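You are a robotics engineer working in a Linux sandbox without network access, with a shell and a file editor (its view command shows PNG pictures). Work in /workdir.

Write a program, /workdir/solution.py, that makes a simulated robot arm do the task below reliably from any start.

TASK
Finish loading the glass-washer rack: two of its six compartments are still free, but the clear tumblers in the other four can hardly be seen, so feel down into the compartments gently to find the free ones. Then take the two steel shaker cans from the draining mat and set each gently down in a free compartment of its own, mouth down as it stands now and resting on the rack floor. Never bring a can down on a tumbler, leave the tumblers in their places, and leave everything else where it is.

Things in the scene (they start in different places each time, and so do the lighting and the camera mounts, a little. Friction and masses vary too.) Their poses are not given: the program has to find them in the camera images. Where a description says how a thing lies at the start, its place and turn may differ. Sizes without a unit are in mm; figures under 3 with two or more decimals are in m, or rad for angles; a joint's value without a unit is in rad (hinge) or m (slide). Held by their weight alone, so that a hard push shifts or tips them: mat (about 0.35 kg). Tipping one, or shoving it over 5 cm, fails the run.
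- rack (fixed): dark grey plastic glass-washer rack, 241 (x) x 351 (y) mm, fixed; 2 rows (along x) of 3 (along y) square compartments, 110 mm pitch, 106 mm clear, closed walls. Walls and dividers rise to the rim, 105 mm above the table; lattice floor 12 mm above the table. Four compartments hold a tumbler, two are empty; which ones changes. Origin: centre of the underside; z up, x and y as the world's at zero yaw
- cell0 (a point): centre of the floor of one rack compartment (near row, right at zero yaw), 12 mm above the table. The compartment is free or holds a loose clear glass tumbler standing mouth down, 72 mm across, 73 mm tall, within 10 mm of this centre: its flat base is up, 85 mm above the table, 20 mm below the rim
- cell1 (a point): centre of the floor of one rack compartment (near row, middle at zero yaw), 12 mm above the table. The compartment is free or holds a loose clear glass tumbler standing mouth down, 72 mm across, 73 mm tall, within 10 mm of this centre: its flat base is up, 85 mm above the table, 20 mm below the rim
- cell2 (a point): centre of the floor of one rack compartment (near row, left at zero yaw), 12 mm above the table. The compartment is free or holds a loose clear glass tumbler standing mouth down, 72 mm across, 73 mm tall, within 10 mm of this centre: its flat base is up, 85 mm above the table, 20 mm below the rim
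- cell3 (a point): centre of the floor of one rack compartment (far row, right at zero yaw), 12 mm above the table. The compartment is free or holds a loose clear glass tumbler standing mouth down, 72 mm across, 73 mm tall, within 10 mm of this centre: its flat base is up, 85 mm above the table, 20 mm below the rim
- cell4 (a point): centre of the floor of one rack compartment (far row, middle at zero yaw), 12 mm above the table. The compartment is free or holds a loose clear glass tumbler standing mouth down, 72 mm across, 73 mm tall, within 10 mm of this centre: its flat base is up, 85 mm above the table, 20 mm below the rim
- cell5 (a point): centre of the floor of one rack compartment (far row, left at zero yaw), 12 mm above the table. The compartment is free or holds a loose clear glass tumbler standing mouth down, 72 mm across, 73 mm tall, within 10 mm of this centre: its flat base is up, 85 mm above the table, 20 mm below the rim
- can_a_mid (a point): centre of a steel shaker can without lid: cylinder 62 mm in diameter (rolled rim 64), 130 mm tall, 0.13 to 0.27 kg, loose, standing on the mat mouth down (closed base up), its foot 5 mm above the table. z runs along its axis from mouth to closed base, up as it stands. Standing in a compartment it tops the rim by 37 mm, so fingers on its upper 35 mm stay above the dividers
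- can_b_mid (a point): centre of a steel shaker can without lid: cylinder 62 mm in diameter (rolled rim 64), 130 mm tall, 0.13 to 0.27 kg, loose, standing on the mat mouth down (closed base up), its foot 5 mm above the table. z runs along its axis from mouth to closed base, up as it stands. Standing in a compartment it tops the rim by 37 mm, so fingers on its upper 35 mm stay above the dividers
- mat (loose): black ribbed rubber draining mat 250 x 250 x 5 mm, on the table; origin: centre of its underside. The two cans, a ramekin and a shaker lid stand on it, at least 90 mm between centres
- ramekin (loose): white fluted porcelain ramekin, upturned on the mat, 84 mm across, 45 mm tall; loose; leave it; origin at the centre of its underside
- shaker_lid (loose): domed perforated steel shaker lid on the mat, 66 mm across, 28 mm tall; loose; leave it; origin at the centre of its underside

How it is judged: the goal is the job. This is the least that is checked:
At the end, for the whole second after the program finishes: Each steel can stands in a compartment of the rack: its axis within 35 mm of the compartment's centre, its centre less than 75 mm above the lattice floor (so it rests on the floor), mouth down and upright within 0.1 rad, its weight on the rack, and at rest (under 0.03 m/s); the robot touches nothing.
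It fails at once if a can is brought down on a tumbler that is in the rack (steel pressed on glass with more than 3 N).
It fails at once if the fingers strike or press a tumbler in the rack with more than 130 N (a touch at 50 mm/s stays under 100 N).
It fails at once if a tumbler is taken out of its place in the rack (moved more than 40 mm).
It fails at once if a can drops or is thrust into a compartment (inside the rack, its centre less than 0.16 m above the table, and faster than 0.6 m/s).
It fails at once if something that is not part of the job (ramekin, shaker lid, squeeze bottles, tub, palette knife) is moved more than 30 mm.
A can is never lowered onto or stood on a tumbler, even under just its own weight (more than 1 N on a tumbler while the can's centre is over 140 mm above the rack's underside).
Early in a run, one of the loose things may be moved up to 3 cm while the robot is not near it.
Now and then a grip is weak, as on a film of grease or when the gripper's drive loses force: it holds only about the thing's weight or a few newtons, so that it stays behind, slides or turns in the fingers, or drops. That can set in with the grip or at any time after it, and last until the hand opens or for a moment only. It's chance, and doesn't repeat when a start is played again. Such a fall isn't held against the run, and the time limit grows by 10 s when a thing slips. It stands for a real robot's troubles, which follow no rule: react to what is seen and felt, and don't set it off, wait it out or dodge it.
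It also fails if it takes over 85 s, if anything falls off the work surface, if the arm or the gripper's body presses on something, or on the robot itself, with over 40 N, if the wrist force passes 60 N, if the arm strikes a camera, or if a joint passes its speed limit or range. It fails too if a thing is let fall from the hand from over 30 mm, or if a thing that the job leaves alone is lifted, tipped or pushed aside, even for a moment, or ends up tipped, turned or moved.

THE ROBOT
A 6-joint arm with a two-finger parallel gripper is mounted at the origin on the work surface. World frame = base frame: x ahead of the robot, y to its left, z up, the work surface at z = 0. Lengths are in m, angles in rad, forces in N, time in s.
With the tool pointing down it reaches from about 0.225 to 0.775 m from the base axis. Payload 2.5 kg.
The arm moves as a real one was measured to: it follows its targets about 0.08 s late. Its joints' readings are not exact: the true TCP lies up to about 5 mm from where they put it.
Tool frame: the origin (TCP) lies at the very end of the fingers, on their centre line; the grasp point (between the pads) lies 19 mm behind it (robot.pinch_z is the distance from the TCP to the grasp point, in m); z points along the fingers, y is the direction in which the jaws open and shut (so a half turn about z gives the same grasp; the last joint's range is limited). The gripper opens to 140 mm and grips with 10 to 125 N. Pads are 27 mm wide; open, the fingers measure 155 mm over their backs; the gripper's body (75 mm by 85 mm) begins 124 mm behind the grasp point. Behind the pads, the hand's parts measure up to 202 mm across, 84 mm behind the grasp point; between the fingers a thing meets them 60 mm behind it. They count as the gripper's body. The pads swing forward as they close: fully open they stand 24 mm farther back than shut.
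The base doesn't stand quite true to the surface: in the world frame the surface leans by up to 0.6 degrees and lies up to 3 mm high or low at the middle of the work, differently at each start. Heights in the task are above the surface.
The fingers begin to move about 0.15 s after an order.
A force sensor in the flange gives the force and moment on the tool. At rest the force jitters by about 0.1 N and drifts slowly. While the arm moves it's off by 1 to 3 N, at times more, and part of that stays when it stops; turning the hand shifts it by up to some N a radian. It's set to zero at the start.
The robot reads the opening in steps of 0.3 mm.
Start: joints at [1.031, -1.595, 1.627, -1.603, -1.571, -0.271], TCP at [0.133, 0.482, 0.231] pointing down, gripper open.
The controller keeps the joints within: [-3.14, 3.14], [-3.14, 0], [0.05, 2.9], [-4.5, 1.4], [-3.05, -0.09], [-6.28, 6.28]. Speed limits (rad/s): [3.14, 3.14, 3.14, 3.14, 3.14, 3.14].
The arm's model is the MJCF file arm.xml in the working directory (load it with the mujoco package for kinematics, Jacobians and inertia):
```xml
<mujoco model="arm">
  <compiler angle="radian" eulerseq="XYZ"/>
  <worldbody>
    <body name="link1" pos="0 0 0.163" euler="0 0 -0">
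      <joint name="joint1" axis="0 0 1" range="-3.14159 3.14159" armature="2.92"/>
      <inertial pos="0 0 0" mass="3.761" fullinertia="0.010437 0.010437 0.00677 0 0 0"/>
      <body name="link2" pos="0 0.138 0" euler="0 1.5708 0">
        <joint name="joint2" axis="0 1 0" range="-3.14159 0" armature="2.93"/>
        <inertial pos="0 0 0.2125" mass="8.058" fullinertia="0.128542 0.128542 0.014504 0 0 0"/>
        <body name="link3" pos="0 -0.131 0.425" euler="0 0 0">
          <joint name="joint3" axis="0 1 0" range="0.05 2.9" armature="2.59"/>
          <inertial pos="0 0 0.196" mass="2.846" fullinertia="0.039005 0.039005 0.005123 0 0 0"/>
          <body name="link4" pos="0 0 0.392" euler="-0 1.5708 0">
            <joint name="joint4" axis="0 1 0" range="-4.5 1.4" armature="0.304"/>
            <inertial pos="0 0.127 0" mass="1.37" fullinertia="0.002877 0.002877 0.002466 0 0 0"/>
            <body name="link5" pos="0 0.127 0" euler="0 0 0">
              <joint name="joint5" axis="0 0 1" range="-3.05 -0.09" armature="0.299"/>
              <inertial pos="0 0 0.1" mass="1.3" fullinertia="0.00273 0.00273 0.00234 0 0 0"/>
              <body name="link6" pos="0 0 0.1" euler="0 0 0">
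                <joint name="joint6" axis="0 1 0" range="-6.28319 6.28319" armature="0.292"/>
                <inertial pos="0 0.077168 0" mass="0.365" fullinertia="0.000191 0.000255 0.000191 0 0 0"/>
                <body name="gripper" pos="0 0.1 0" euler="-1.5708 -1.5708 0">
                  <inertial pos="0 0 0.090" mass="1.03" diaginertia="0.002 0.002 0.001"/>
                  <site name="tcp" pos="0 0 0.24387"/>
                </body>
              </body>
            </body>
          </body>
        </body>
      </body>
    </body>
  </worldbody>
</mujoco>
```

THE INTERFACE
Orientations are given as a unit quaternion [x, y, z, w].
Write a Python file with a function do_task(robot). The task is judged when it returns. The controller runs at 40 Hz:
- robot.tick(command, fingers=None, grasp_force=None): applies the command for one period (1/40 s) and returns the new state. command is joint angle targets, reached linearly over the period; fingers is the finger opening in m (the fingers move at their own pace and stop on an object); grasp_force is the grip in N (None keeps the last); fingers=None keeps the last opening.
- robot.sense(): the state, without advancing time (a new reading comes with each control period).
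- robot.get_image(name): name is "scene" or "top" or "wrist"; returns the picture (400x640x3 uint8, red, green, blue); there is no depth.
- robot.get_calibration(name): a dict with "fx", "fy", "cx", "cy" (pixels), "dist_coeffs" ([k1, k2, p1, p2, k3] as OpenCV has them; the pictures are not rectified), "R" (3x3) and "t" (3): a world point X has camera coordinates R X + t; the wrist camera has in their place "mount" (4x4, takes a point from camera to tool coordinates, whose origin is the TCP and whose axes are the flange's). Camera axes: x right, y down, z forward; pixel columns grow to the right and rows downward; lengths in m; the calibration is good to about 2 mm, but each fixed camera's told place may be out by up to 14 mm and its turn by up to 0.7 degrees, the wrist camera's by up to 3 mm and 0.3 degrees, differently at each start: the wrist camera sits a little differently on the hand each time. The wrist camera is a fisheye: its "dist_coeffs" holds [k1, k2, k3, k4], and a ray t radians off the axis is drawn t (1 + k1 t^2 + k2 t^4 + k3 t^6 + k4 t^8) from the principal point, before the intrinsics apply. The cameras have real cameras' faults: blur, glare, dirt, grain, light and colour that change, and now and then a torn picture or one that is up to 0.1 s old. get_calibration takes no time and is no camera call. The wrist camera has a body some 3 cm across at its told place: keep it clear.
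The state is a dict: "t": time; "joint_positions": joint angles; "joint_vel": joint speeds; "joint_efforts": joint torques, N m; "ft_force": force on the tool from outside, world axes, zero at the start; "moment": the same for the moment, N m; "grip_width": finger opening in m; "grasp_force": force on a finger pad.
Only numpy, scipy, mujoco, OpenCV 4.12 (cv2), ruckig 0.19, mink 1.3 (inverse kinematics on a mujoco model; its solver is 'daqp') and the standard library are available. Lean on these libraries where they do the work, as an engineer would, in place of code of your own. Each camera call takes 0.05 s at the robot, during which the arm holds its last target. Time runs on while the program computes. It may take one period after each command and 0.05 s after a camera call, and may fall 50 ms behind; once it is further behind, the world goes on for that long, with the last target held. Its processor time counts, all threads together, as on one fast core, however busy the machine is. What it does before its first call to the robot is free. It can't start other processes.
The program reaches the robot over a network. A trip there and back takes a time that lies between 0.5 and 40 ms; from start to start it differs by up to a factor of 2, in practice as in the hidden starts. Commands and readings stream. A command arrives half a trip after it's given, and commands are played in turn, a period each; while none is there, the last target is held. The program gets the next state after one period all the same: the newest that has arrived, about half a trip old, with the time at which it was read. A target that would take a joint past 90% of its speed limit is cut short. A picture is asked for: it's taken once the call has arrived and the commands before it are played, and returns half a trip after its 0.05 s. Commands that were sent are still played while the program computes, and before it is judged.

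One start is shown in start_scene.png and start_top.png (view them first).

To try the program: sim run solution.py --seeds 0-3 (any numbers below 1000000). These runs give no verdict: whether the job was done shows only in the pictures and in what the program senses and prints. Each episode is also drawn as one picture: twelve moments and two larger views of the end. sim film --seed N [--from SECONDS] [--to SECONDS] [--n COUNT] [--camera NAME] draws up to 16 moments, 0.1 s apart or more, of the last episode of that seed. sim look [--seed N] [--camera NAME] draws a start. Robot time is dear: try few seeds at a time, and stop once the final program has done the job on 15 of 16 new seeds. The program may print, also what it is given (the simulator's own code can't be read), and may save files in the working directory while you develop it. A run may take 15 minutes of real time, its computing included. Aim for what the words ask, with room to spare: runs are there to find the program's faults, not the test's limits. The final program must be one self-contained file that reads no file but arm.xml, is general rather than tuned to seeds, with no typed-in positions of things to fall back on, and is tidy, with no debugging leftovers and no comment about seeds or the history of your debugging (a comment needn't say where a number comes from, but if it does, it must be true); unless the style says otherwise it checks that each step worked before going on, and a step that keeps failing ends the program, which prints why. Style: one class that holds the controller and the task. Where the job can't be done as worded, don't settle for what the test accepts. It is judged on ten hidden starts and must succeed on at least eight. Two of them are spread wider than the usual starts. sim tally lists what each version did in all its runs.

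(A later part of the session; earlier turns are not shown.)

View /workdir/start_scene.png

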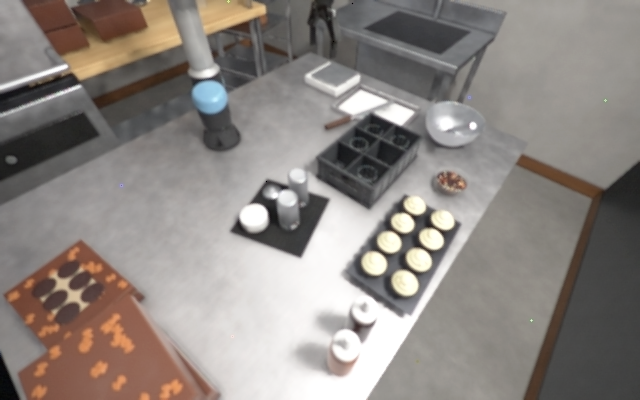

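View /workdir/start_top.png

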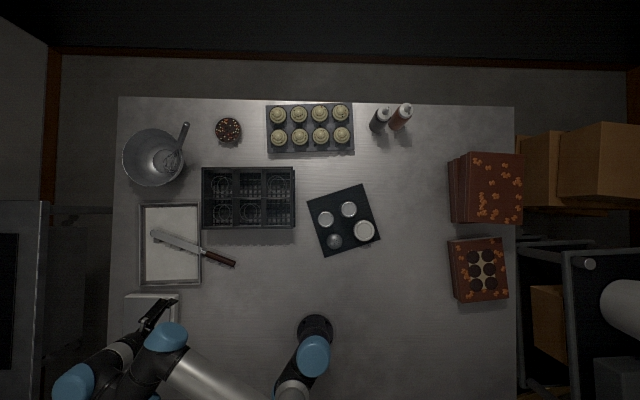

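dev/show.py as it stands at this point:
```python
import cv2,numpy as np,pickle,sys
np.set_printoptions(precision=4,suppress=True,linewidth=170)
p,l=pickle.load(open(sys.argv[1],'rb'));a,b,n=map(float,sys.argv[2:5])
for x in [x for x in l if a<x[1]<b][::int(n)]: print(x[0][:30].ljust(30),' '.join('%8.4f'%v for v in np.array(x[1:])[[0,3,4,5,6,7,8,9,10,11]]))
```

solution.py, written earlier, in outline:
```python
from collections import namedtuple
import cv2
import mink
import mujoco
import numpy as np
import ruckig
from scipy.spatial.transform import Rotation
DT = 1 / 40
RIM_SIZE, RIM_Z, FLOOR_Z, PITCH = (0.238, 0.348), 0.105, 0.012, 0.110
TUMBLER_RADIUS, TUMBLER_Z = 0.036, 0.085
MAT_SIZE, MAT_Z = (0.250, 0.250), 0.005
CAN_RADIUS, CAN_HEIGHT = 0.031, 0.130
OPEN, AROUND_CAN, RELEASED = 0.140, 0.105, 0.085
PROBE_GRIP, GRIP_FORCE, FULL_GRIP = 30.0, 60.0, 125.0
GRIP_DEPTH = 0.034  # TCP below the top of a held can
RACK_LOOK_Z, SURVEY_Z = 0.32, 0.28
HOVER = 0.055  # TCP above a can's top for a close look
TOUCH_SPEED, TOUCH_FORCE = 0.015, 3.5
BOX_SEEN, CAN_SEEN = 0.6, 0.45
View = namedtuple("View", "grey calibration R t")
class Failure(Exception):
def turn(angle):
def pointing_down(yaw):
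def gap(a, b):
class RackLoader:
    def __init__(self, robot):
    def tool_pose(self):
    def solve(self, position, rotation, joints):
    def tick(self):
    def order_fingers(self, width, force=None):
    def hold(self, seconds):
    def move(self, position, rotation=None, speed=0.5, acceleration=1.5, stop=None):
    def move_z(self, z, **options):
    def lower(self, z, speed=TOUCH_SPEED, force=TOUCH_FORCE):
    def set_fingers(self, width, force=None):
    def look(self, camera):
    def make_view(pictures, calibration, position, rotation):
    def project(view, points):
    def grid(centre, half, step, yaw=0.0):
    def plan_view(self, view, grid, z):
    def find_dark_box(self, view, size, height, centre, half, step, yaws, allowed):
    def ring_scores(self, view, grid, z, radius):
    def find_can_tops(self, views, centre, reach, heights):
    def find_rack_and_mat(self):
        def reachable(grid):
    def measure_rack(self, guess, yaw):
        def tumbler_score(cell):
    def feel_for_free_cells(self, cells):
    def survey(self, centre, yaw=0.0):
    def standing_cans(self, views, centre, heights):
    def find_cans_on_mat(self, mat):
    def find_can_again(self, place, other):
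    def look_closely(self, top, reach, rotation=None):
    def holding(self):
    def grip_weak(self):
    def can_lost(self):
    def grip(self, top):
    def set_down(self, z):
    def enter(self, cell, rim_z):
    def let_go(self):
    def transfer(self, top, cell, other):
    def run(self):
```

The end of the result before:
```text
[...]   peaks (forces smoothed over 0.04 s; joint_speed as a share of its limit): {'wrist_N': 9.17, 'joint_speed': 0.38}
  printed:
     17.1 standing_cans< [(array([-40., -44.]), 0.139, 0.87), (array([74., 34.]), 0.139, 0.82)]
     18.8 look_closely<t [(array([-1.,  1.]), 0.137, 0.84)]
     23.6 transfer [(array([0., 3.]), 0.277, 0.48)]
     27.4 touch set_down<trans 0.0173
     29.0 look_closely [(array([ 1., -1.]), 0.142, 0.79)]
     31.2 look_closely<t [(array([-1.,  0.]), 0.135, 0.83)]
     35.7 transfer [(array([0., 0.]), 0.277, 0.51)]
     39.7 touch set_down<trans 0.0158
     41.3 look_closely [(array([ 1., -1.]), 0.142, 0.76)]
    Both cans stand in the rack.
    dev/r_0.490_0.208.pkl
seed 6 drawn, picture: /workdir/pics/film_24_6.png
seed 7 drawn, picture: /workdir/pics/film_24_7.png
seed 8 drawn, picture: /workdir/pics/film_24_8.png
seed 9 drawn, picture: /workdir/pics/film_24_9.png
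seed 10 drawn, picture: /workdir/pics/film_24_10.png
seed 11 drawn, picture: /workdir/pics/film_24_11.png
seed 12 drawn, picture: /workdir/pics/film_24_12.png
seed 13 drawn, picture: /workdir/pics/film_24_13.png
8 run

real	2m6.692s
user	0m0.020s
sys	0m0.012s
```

```bash
cd /workdir; cat > dev/inj.txt <<'E'
_B2=RackLoader
class RackLoader(_B2):
    _done=False;_p0=None;_until=0
    def tick(s):
        st=s.state
        if s._p0 is None and st['grasp_force']>50 and s.holding(): s._p0=s.position.copy()
        if s._p0 is not None and not s._done:
            d=gap(s.position,s._p0);z=s.position[2]
            if COND(d,z):
                s._done=True;print('INJECT',st['t'],s.position)
                if MODE=='drop': s._until=st['t']+.4
                else: s.grip_failed=True
        if st['t']<s._until: s.hand_order={'fingers':.066 if st['t']<s._until-.06 else 0.}
        super().tick()
    def measure_rack(s,*a):
        c=super().measure_rack(*a);return c[::-1] if MODE=='flag' else c
E
inj(){ (cat solution.py dev/wrap.txt dev/inj.txt; echo "MODE='$2';COND=lambda d,z:$3") > dev/i$1.py; sim run dev/i$1.py --seeds $1; }
declare -f inj > dev/inj.sh
inj 14 drop "z>.16"; inj 15 drop "d>.01"; inj 16 flag "d>.05"; inj 17 drop "d>.2 and z<.23"; inj 18 drop "z>.235"; inj 19 drop "d>.15"
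```

```text
seed 14: ran (32.91 s, 1.83 s of it while the program computed)
  peaks (forces smoothed over 0.04 s; joint_speed as a share of its limit): {'wrist_N': 7.57, 'joint_speed': 0.57}
  printed:
     17.0 standing_cans< [(array([38., 60.]), 0.139, 0.83), (array([ 92., -49.]), 0.139, 0.72)]
     19.1 look_closely<t [(array([0., 1.]), 0.137, 0.75)]
    INJECT 21.35 [ 0.4921 -0.259   0.163 ]
    The grip gives way at 21.5 s.
     27.0 standing_cans< [(array([  54., -113.]), 0.13, 0.74)]
     31.1 standing_cans< [(array([  54., -114.]), 0.13, 0.68)]
    dev/r_0.579_0.216.pkl
    Stopped: a can left the hand and is not to be seen standing.
seed 14 drawn, picture: /workdir/pics/film_25_14.png
1 run
seed 15: ran (34.38 s, 1.59 s of it while the program computed)
  peaks (forces smoothed over 0.04 s; joint_speed as a share of its limit): {'wrist_N': 6.07, 'joint_speed': 0.51}
  printed:
     17.5 standing_cans< [(array([43., 83.]), 0.139, 0.8), (array([ 72., -57.]), 0.131, 0.73)]
     19.2 look_closely<t [(array([0., 0.]), 0.133, 0.8)]
    INJECT 22.15 [0.4977 0.1093 0.243 ]
    The grip gives way at 22.3 s.
     24.6 look_closely []
     25.1 look_closely []
     28.7 standing_cans< []
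     32.7 standing_cans< []
    dev/r_0.511_-0.255.pkl
    Stopped: a can left the hand and is not to be seen standing.
seed 15 drawn, picture: /workdir/pics/film_26_15.png
1 run
seed 16: ran (58.13 s, 0.93 s of it while the program computed)
  peaks (forces smoothed over 0.04 s; joint_speed as a share of its limit): {'wrist_N': 19.82, 'joint_speed': 0.39}
  printed:
     5.7 touch feel_for_free_ 0.0246
     8.8 touch feel_for_free_ 0.024
     12.1 touch feel_for_free_ 0.0249
     15.2 touch feel_for_free_ 0.0244
     29.8 standing_cans< [(array([-59., -34.]), 0.139, 0.8), (array([ 88., -50.]), 0.139, 0.76)]
     31.4 look_closely<t [(array([-2.,  1.]), 0.139, 0.71)]
    INJECT 34.4167 [ 0.5269 -0.161   0.243 ]
     36.2 transfer [(array([0., 2.]), 0.277, 0.51)]
     42.8 touch set_down<trans 0.0142
     44.4 look_closely [(array([1., 0.]), 0.142, 0.7)]
     46.4 look_closely<t [(array([0., 0.]), 0.139, 0.75)]
     51.0 transfer [(array([0., 2.]), 0.277, 0.62)]
     55.2 touch set_down<trans 0.0144
     56.8 look_closely [(array([0., 0.]), 0.142, 0.71)]
    Both cans stand in the rack.
    dev/r_0.541_0.192.pkl
seed 16 drawn, picture: /workdir/pics/film_27_16.png
1 run
seed 17: ran (41.15 s, 1.06 s of it while the program computed)
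  peaks (forces smoothed over 0.04 s; joint_speed as a share of its limit): {'wrist_N': 8.34, 'joint_speed': 0.74}
  printed:
     17.9 standing_cans< [(array([ 57., -37.]), 0.139, 0.78), (array([80., 54.]), 0.139, 0.76)]
     20.2 look_closely<t [(array([-2.,  1.]), 0.139, 0.79)]
     24.8 transfer [(array([-2.,  1.]), 0.277, 0.65)]
    INJECT 24.975 [ 0.4721 -0.3365  0.2273]
    The grip gives way at 25.1 s.
     27.2 look_closely [(array([-29.,   0.]), 0.142, 0.74)]
     29.2 look_closely<t [(array([-2.,  0.]), 0.139, 0.76)]
     33.8 transfer [(array([1., 3.]), 0.277, 0.5)]
     38.2 touch set_down<trans 0.0128
     39.8 look_closely [(array([0., 1.]), 0.142, 0.73)]
    Both cans stand in the rack.
    dev/r_0.532_-0.229.pkl
seed 17 drawn, picture: /workdir/pics/film_28_17.png
1 run
seed 18: ran (32.77 s, 1.88 s of it while the program computed)
  peaks (forces smoothed over 0.04 s; joint_speed as a share of its limit): {'wrist_N': 7.48, 'joint_speed': 0.51}
  printed:
     17.3 standing_cans< [(array([-53.,  68.]), 0.139, 0.64), (array([-70., -74.]), 0.139, 0.61)]
     19.0 look_closely<t [(array([0., 0.]), 0.139, 0.62)]
    INJECT 21.55 [ 0.5248 -0.0767  0.237 ]
    The grip gives way at 21.7 s.
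     26.9 standing_cans< [(array([ -18., -146.]), 0.13, 0.59)]
     31.0 standing_cans< [(array([ -18., -147.]), 0.13, 0.63)]
    dev/r_0.488_0.242.pkl
    Stopped: a can left the hand and is not to be seen standing.
seed 18 drawn, picture: /workdir/pics/film_29_18.png
1 run
seed 19: ran (46.32 s, 1.43 s of it while the program computed)
  peaks (forces smoothed over 0.04 s; joint_speed as a share of its limit): {'wrist_N': 11.53, 'joint_speed': 0.41}
  printed:
     16.9 standing_cans< [(array([ 42., -71.]), 0.131, 0.79), (array([-72., -89.]), 0.131, 0.76)]
     18.5 look_closely<t [(array([-3.,  1.]), 0.131, 0.7)]
    The grip gives way at 20.5 s.
     21.4 touch set_down<trans 0.0178
     26.1 standing_cans< [(array([1., 3.]), 0.13, 0.76), (array([-111.,  -19.]), 0.13, 0.75)]
     27.7 look_closely<t [(array([-1.,  0.]), 0.134, 0.75)]
    INJECT 31.025 [ 0.5618 -0.1334  0.243 ]
    The grip gives way at 31.2 s.
     33.3 look_closely [(array([-2., 16.]), 0.142, 0.67)]
     35.0 look_closely<t [(array([0., 0.]), 0.131, 0.78)]
     39.5 transfer [(array([0., 2.]), 0.277, 0.66)]
     43.4 touch set_down<trans 0.0175
     45.0 look_closely [(array([1., 0.]), 0.142, 0.66)]
    Both cans stand in the rack.
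    dev/r_0.557_0.139.pkl
seed 19 drawn, picture: /workdir/pics/film_30_19.png
1 run
```

```bash
cd /workdir; python -c "
import cv2,numpy as np
im=[cv2.imread(f'pics/film_{a}.png')[-450:] for a in ('25_14','26_15','28_17','29_18','30_19','27_16')]
cv2.imwrite('dev/m.png',cv2.resize(np.vstack([np.hstack(im[i:i+2]) for i in (0,2,4)]),None,fx=.8,fy=.8,interpolation=cv2.INTER_AREA))"; sim film --seed 14 --from 21.3 --to 22.8 --n 16 --camera wrist; python dev/show.py dev/r_0.557_0.139.pkl 20.1 22 2;  python dev/show.py dev/r_0.579_0.216.pkl 21.3 22.2 1
```

View /workdir/dev/m.png

```text
picture: /workdir/pics/part_0_14.png
tick<hold<set_fingers<grip<tra  20.1250   0.0970   0.5269  -0.2911   0.0970   0.8231  -0.8402  -0.3924   0.0847   0.0000
tick<hold<set_fingers<grip<tra  20.1750   0.0970   0.5270  -0.2911   0.0970   0.6494  -0.8651  -0.3131   0.0722   0.0000
tick<hold<set_fingers<grip<tra  20.2250   0.0970   0.5270  -0.2913   0.0971  -0.5020  -6.5988  15.6016   0.0604  39.3623
tick<hold<set_fingers<grip<tra  20.2750   0.0970   0.5272  -0.2913   0.0975   0.1760  -0.9813   4.9253   0.0598  59.8780
tick<hold<set_fingers<grip<tra  20.3250   0.0970   0.5271  -0.2913   0.0975  -0.0245  -0.9873   4.9276   0.0598  59.9199
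tick<hold<set_fingers<grip<tra  20.3750   0.0970   0.5271  -0.2913   0.0975   0.0443  -1.0505   5.2415   0.0598  59.9211
tick<hold<set_fingers<grip<tra  20.4250   0.0970   0.5271  -0.2914   0.0974  -0.0256  -0.6386   3.5751   0.0598  60.5433
tick<move<move_z<transfer       20.4750   0.0973   0.5271  -0.2913   0.0974   1.1873  -0.7775  -0.5556   0.0604  44.9679
tick<move<move_z<transfer       20.5250   0.0993   0.5269  -0.2911   0.0973   1.0174  -0.6254  -2.5247   0.0613  18.6139
tick<move<move_z<transfer       20.5750   0.1000   0.5268  -0.2910   0.0981   0.1234  -0.7686  -2.7923   0.0613  16.2531
tick<hold<lower<lower<set_down  20.6250   0.1000   0.5271  -0.2912   0.0996   0.4282   1.8660   5.6340   0.0577 127.4205
tick<hold<lower<lower<set_down  20.6750   0.1000   0.5271  -0.2913   0.1002   0.2346  -0.5715  -2.5005   0.0577 126.3545
tick<hold<lower<lower<set_down  20.7250   0.1000   0.5269  -0.2911   0.0999   0.4559  -0.7791  -2.8073   0.0577 126.3557
tick<hold<lower<lower<set_down  20.7750   0.1000   0.5269  -0.2910   0.0999   0.5929  -0.5527  -1.9524   0.0577 126.5401
tick<hold<lower<lower<set_down  20.8250   0.1000   0.5269  -0.2910   0.0999   1.0593  -0.6888  -1.6178   0.0577 126.5349
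tick<hold<lower<lower<set_down  20.8750   0.1000   0.5269  -0.2910   0.0999   0.6379  -0.6432  -1.4466   0.0577 126.5322
tick<move<move_z<lower<lower<s  20.9250   0.1000   0.5269  -0.2910   0.0998   0.9573  -0.5466  -1.6710   0.0577 126.5319
tick<hold<lower<lower<set_down  20.9750   0.1000   0.5269  -0.2910   0.0998   0.8992  -0.4797  -1.5654   0.0577 126.5314
tick<hold<lower<lower<set_down  21.0250   0.1000   0.5269  -0.2910   0.0998   0.7627  -0.4573  -1.3553   0.0577 126.5316
tick<hold<lower<lower<set_down  21.0750   0.1000   0.5269  -0.2910   0.0998   0.8930  -0.7127  -1.4271   0.0577 126.5317
tick<hold<lower<lower<set_down  21.1250   0.1000   0.5269  -0.2910   0.0999   0.9594  -0.4771  -1.4907   0.0577 126.5325
tick<hold<lower<lower<set_down  21.1750   0.1000   0.5269  -0.2910   0.0999   1.1460  -0.9264  -1.5217   0.0577 126.5326
tick<hold<lower<lower<set_down  21.2250   0.1000   0.5269  -0.2911   0.0998   0.8850  -0.8324  -1.3378   0.0577 126.5326
tick<move<move_z<lower<lower<s  21.2750   0.0999   0.5269  -0.2910   0.0998   0.7233  -0.7054  -1.2884   0.0577 126.5304
tick<move<move_z<lower<lower<s  21.3250   0.0995   0.5269  -0.2910   0.0998   0.4376  -0.0131   0.7301   0.0577 126.5119
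tick<move<move_z<lower<lower<s  21.3750   0.0992   0.5269  -0.2911   0.0998  -0.8658   0.9070   5.9014   0.0577 126.7109
tick<hold<set_fingers<let_go<t  21.4250   0.0992   0.5270  -0.2910   0.0997  -1.5532   1.6875   8.2275   0.0577 127.1006
tick<hold<set_fingers<let_go<t  21.4750   0.0992   0.5270  -0.2911   0.0997  -1.7947   1.4911   8.1973   0.0577 127.1426
tick<hold<set_fingers<let_go<t  21.5250   0.0992   0.5270  -0.2910   0.0997  -2.1191   1.4153   7.9404   0.0577 127.1490
tick<hold<set_fingers<let_go<t  21.5750   0.0992   0.5270  -0.2911   0.0995   0.7868  -1.0514  -0.2987   0.0654   0.0000
tick<hold<set_fingers<let_go<t  21.6250   0.0992   0.5270  -0.2911   0.0993   1.0951  -0.9456   0.0086   0.0778   0.0000
tick<hold<set_fingers<let_go<t  21.6750   0.0992   0.5270  -0.2911   0.0992   0.6782  -0.7373  -0.2443   0.0847   0.0000
tick<hold<set_fingers<let_go<t  21.7250   0.0992   0.5269  -0.2911   0.0992   0.7903  -0.9813  -0.5111   0.0850   0.0000
tick<hold<set_fingers<let_go<t  21.7750   0.0992   0.5270  -0.2911   0.0992   0.6690  -0.8937  -0.4545   0.0850   0.0000
tick<hold<set_fingers<let_go<t  21.8250   0.0992   0.5269  -0.2911   0.0992   0.8821  -0.5748  -0.1922   0.0850   0.0000
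tick<move<move_z<let_go<transf  21.8750   0.0995   0.5270  -0.2911   0.0992   0.6665  -0.7814  -0.2794   0.0850   0.0000
tick<move<move_z<let_go<transf  21.9250   0.1017   0.5269  -0.2911   0.0994   1.1455  -1.2856  -0.7198   0.0850   0.0000
tick<move<move_z<let_go<transf  21.9750   0.1073   0.5268  -0.2910   0.1006   1.0363  -1.6855  -1.3649   0.0850   0.0000
tick<move<move_z<transfer       21.3250   0.1480   0.4916  -0.2586   0.1259   0.4040   0.1254  -5.1893   0.0595  60.5150
tick<move<move_z<transfer       21.3500   0.1555   0.4917  -0.2586   0.1324  -0.0035   0.7130  -4.2418   0.0595  60.5118
tick<move<move_z<transfer       21.3750   0.1630   0.4918  -0.2587   0.1393  -1.0909   1.1864  -3.5209   0.0595  60.5076
tick<move<move_z<transfer       21.4000   0.1705   0.4919  -0.2588   0.1467  -0.7830   0.5040  -4.6497   0.0595  60.5049
tick<move<move_z<transfer       21.4250   0.1780   0.4920  -0.2588   0.1542   0.7971   0.6563  -3.7596   0.0595  60.5029
tick<move<move_z<transfer       21.4500   0.1855   0.4920  -0.2589   0.1617   0.8707   2.2168  -3.3817   0.0595  60.5024
tick<move<move_z<transfer       21.4750   0.1930   0.4921  -0.2589   0.1692  -0.8191   1.1188  -2.5715   0.0595  60.5020
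tick<move<move_z<transfer       21.5000   0.2005   0.4921  -0.2590   0.1768   1.0237  -0.2355  -2.9704   0.0595  60.5021
tick<move<move_z<transfer       21.5250   0.2079   0.4921  -0.2590   0.1843   0.8331  -0.1081  -3.3491   0.0619   6.4682
tick<move<move_z<transfer       21.5500   0.2148   0.4922  -0.2590   0.1919   0.3830   0.6314  -0.7450   0.0651   0.0000
tick<move<move_z<transfer       21.5750   0.2204   0.4922  -0.2591   0.1994   0.7878   1.1699  -2.0980   0.0660   0.0000
tick<move<move_z<transfer       21.6000   0.2244   0.4923  -0.2591   0.2066   0.3348   2.3132   0.1669   0.0660   0.0000
tick<move<move_z<transfer       21.6250   0.2269   0.4924  -0.2592   0.2132   0.1742   1.7687   1.4103   0.0660   0.0000
tick<move<move_z<transfer       21.6500   0.2278   0.4925  -0.2593   0.2187   0.1612   1.0476   1.9675   0.0660   0.0000
tick<move<move_z<transfer       21.6750   0.2279   0.4926  -0.2594   0.2229   0.4830   0.7044   3.3376   0.0660   0.0000
tick<move<move_z<set_down<tran  21.7000   0.2278   0.4926  -0.2594   0.2257   0.7533   0.6416   3.1260   0.0660   0.0000
tick<move<move_z<set_down<tran  21.7250   0.2276   0.4926  -0.2594   0.2272   0.5660   0.8961   1.6993   0.0660   0.0000
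tick<move<move_z<set_down<tran  21.7500   0.2272   0.4925  -0.2593   0.2279   0.7316   1.6241   0.9617   0.0660   0.0000
tick<move<move_z<set_down<tran  21.7750   0.2262   0.4924  -0.2592   0.2280   0.5213   0.9845   0.6286   0.0660   0.0000
tick<move<move_z<set_down<tran  21.8000   0.2246   0.4923  -0.2592   0.2277   0.7035   1.0316   0.5987   0.0660   0.0000
tick<move<move_z<set_down<tran  21.8250   0.2224   0.4923  -0.2591   0.2271   0.2910   1.1260   0.3525   0.0660   0.0000
tick<move<move_z<set_down<tran  21.8500   0.2196   0.4922  -0.2591   0.2260   0.6239   1.1430   0.5880   0.0660   0.0000
tick<move<move_z<set_down<tran  21.8750   0.2162   0.4923  -0.2591   0.2245   0.5013   0.8208   0.6988   0.0636   0.0000
tick<move<move_z<set_down<tran  21.9000   0.2122   0.4923  -0.2592   0.2224   0.5074   1.4347   0.8258   0.0580   0.0000
tick<move<move_z<set_down<tran  21.9250   0.2076   0.4923  -0.2592   0.2196   0.7247   0.7247   0.8843   0.0521   0.0000
tick<move<move_z<set_down<tran  21.9500   0.2030   0.4923  -0.2592   0.2163   0.3492   1.0127   1.2480   0.0459   0.0000
tick<move<move_z<set_down<tran  21.9750   0.1993   0.4924  -0.2592   0.2124   1.0560   1.0105   0.8694   0.0394   0.0000
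tick<move<move_z<set_down<tran  22.0000   0.1971   0.4923  -0.2591   0.2082   0.8287   0.6787  -0.0857   0.0332   0.0000
tick<move<move_z<set_down<tran  22.0250   0.1964   0.4922  -0.2590   0.2042  -0.0018   1.1863  -1.3090   0.0269   0.0000
tick<move<move_z<set_down<tran  22.0500   0.1964   0.4920  -0.2589   0.2008  -0.0793   0.7614  -2.7468   0.0207   0.0000
tick<hold<set_fingers<let_go<t  22.0750   0.1964   0.4918  -0.2587   0.1984   0.4689   1.0473  -2.7846   0.0145   0.0000
tick<hold<set_fingers<let_go<t  22.1000   0.1964   0.4918  -0.2587   0.1971   0.0190   0.6876  -1.8003   0.0083   0.0000
tick<hold<set_fingers<let_go<t  22.1250   0.1964   0.4918  -0.2587   0.1965   0.2641   1.2512  -1.1037   0.0024   0.0000
tick<hold<set_fingers<let_go<t  22.1500   0.1964   0.4919  -0.2588   0.1963   0.0995   0.8941  -0.4894   0.0003   0.0000
tick<hold<set_fingers<let_go<t  22.1750   0.1964   0.4920  -0.2589   0.1963  -0.1097   0.8825  -0.2478   0.0000   0.0000
```

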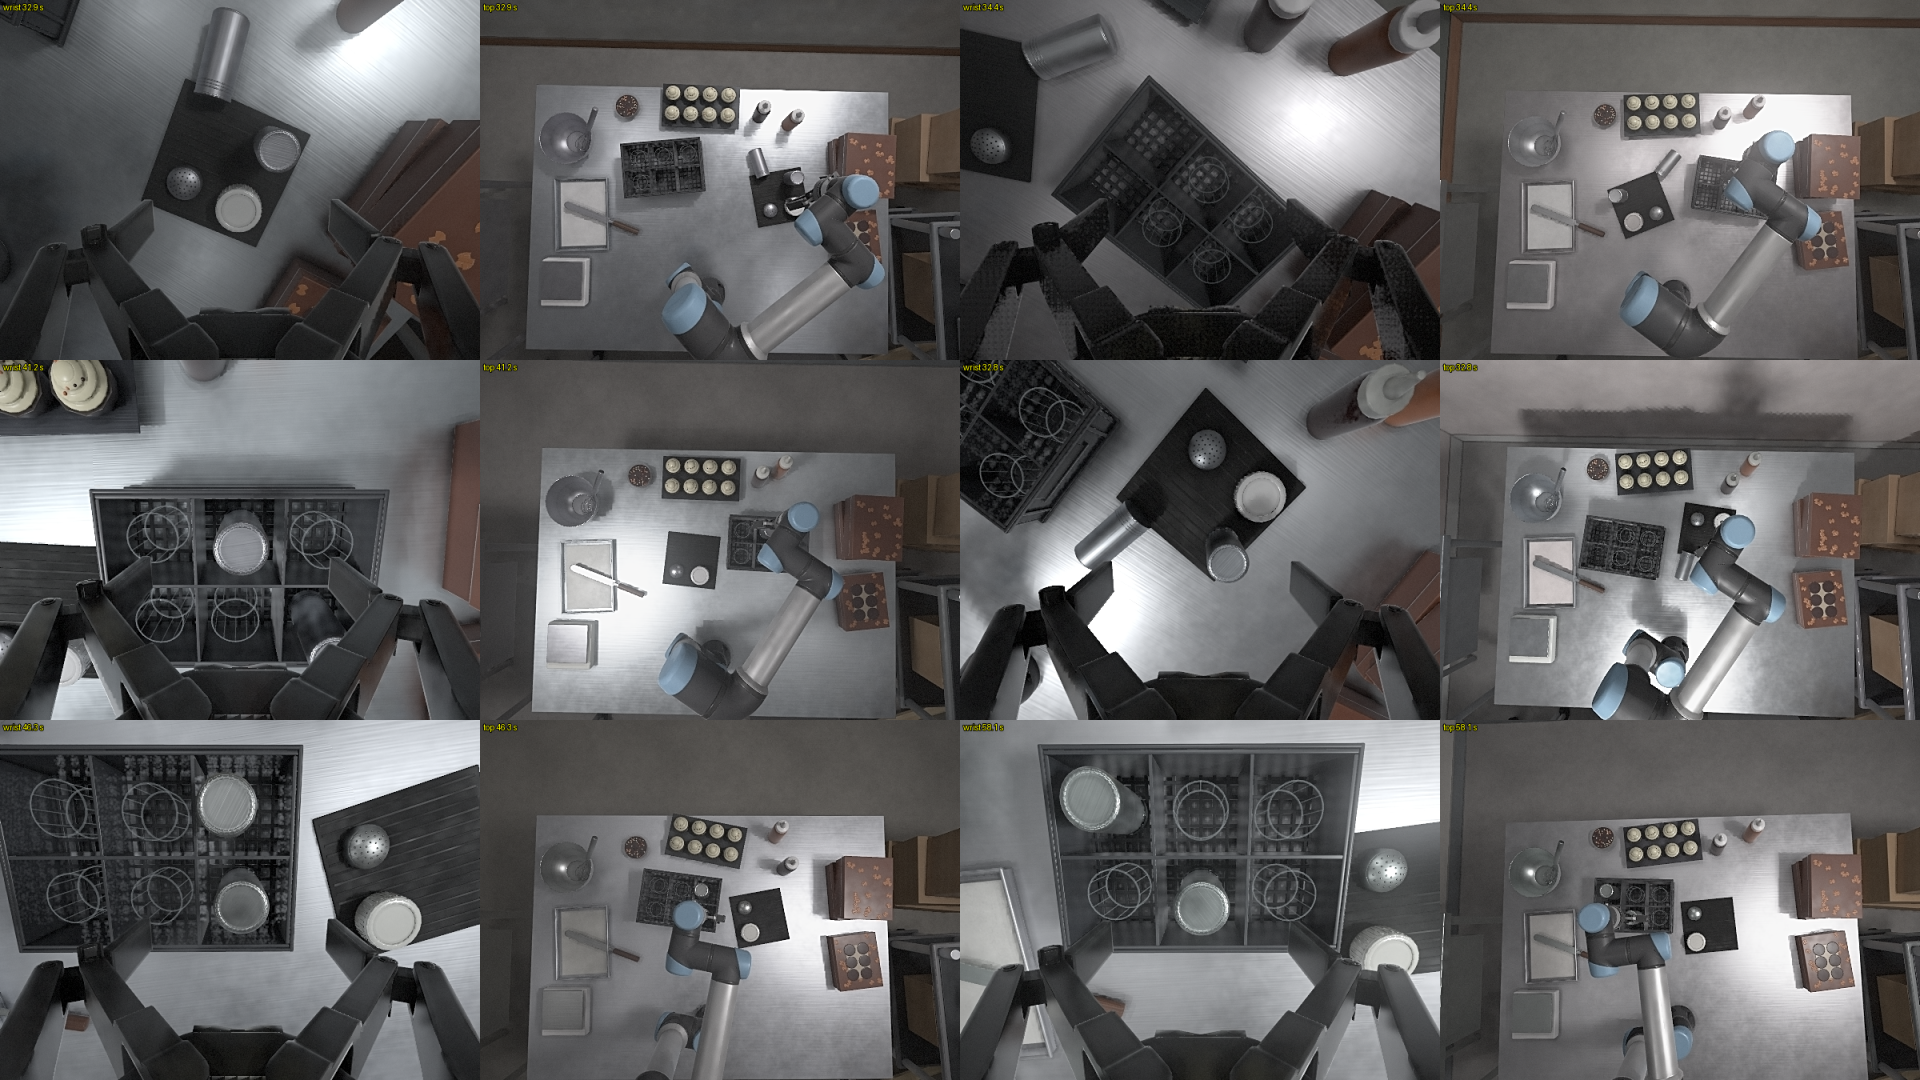

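```bash
cd /workdir; python -c "
import cv2,numpy as np,pickle,glob
from solution import *
L=RackLoader.__new__(RackLoader)
o=[]
for f in ['0.532_-0.229','0.557_0.139']:
    p,l=pickle.load(open('dev/r_%s.pkl'%f,'rb'))
    q=[x for x in p if x[0]=='look<look_closely']
    o.append(np.hstack([x[2][0][0][:,:,::-1] for x in q]))
cv2.imwrite('dev/m.png',cv2.resize((255*(np.vstack(o)/255)**.6).astype(np.uint8),None,fx=1.4,fy=1.4))
for f in sorted(glob.glob('dev/r_*.pkl')):
    p,l=pickle.load(open(f,'rb'));g=[x[12] for x in l if x[0].endswith(('move<transfer','move_z<transfer'))]
    if g:print(f,round(min(g),1),round(max(g),1))
"; python dev/show.py dev/r_0.532_-0.229.pkl 24.9 26 2
```

View /workdir/dev/m.png

```text
dev/r_0.425_-0.309.pkl 60.4 60.9
dev/r_0.467_0.257.pkl 60.1 60.5
dev/r_0.488_0.242.pkl 7.4 60.9
dev/r_0.490_0.208.pkl 60.1 61.3
dev/r_0.505_-0.212.pkl 60.5 61.2
dev/r_0.511_-0.255.pkl 0.0 60.4
dev/r_0.530_0.188.pkl 60.3 60.7
dev/r_0.532_-0.229.pkl 59.6 60.5
dev/r_0.541_-0.223.pkl 59.6 60.5
dev/r_0.541_0.192.pkl 59.4 60.5
dev/r_0.550_-0.173.pkl 60.0 60.5
dev/r_0.557_0.139.pkl 0.0 60.6
dev/r_0.566_0.233.pkl 60.5 61.1
dev/r_0.579_0.216.pkl 0.0 60.6
tick<move<move_z<set_down<tran  24.9250   0.2376   0.4721  -0.3365   0.2418   0.0108   0.4256  -0.0940   0.0595  60.4080
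tick<move<move_z<set_down<tran  24.9750   0.2313   0.4722  -0.3366   0.2394   0.2898  -0.3311   0.6100   0.0595  60.4050
tick<move<move_z<set_down<tran  25.0250   0.2228   0.4722  -0.3367   0.2346   0.2212  -0.1825  -0.8531   0.0595  60.4044
tick<move<move_z<set_down<tran  25.0750   0.2130   0.4722  -0.3367   0.2274   0.6389   1.1404   0.2095   0.0595  60.4065
tick<move<move_z<set_down<tran  25.1250   0.2030   0.4722  -0.3366   0.2184   1.0238   0.3707   0.4066   0.0595  60.4104
tick<move<move_z<set_down<tran  25.1750   0.1930   0.4722  -0.3366   0.2086   0.2681   0.3265   0.6934   0.0651   0.0000
tick<move<move_z<set_down<tran  25.2250   0.1830   0.4721  -0.3366   0.1986   0.4588   0.1677   0.7115   0.0660   0.0000
tick<move<move_z<set_down<tran  25.2750   0.1731   0.4721  -0.3366   0.1886   0.3194  -1.2587   1.0569   0.0660   0.0000
tick<move<move_z<set_down<tran  25.3250   0.1642   0.4721  -0.3365   0.1787  -0.1301  -0.8064   0.7067   0.0660   0.0000
tick<move<move_z<set_down<tran  25.3750   0.1575   0.4720  -0.3364   0.1693  -0.3688  -0.9821   0.1886   0.0660   0.0000
tick<move<move_z<set_down<tran  25.4250   0.1532   0.4720  -0.3364   0.1614   0.5413   0.3796   0.0714   0.0660   0.0000
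tick<move<move_z<set_down<tran  25.4750   0.1514   0.4719  -0.3363   0.1557   0.1311   0.0483   0.0632   0.0660   0.0000
tick<move<move_z<set_down<tran  25.5250   0.1510   0.4719  -0.3362   0.1525   0.4099   0.3299  -0.8379   0.0580   0.0000
tick<hold<set_fingers<let_go<t  25.5750   0.1510   0.4719  -0.3363   0.1512   0.0803   0.1077   0.1168   0.0459   0.0000
tick<hold<set_fingers<let_go<t  25.6250   0.1510   0.4720  -0.3364   0.1509  -0.1335   0.1806   0.5560   0.0332   0.0000
tick<hold<set_fingers<let_go<t  25.6750   0.1510   0.4720  -0.3365   0.1509  -0.1789   0.3650   0.3463   0.0207   0.0000
tick<hold<set_fingers<let_go<t  25.7250   0.1510   0.4721  -0.3365   0.1510  -0.2849   0.0546   0.6572   0.0148   0.0000
tick<hold<set_fingers<let_go<t  25.7750   0.1510   0.4721  -0.3365   0.1510  -0.4427   0.1024   0.4299   0.0263   0.0000
tick<hold<set_fingers<let_go<t  25.8250   0.1510   0.4721  -0.3365   0.1510  -0.0585   0.0927   0.3723   0.0388   0.0000
tick<hold<set_fingers<let_go<t  25.8750   0.1510   0.4721  -0.3365   0.1510  -0.3977   0.0010   0.3424   0.0515   0.0000
tick<hold<set_fingers<let_go<t  25.9250   0.1510   0.4721  -0.3365   0.1510  -0.3059   0.1302   0.5807   0.0639   0.0000
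tick<hold<set_fingers<let_go<t  25.9750   0.1510   0.4721  -0.3365   0.1510  -0.3694   0.1717   0.4257   0.0764   0.0000
```

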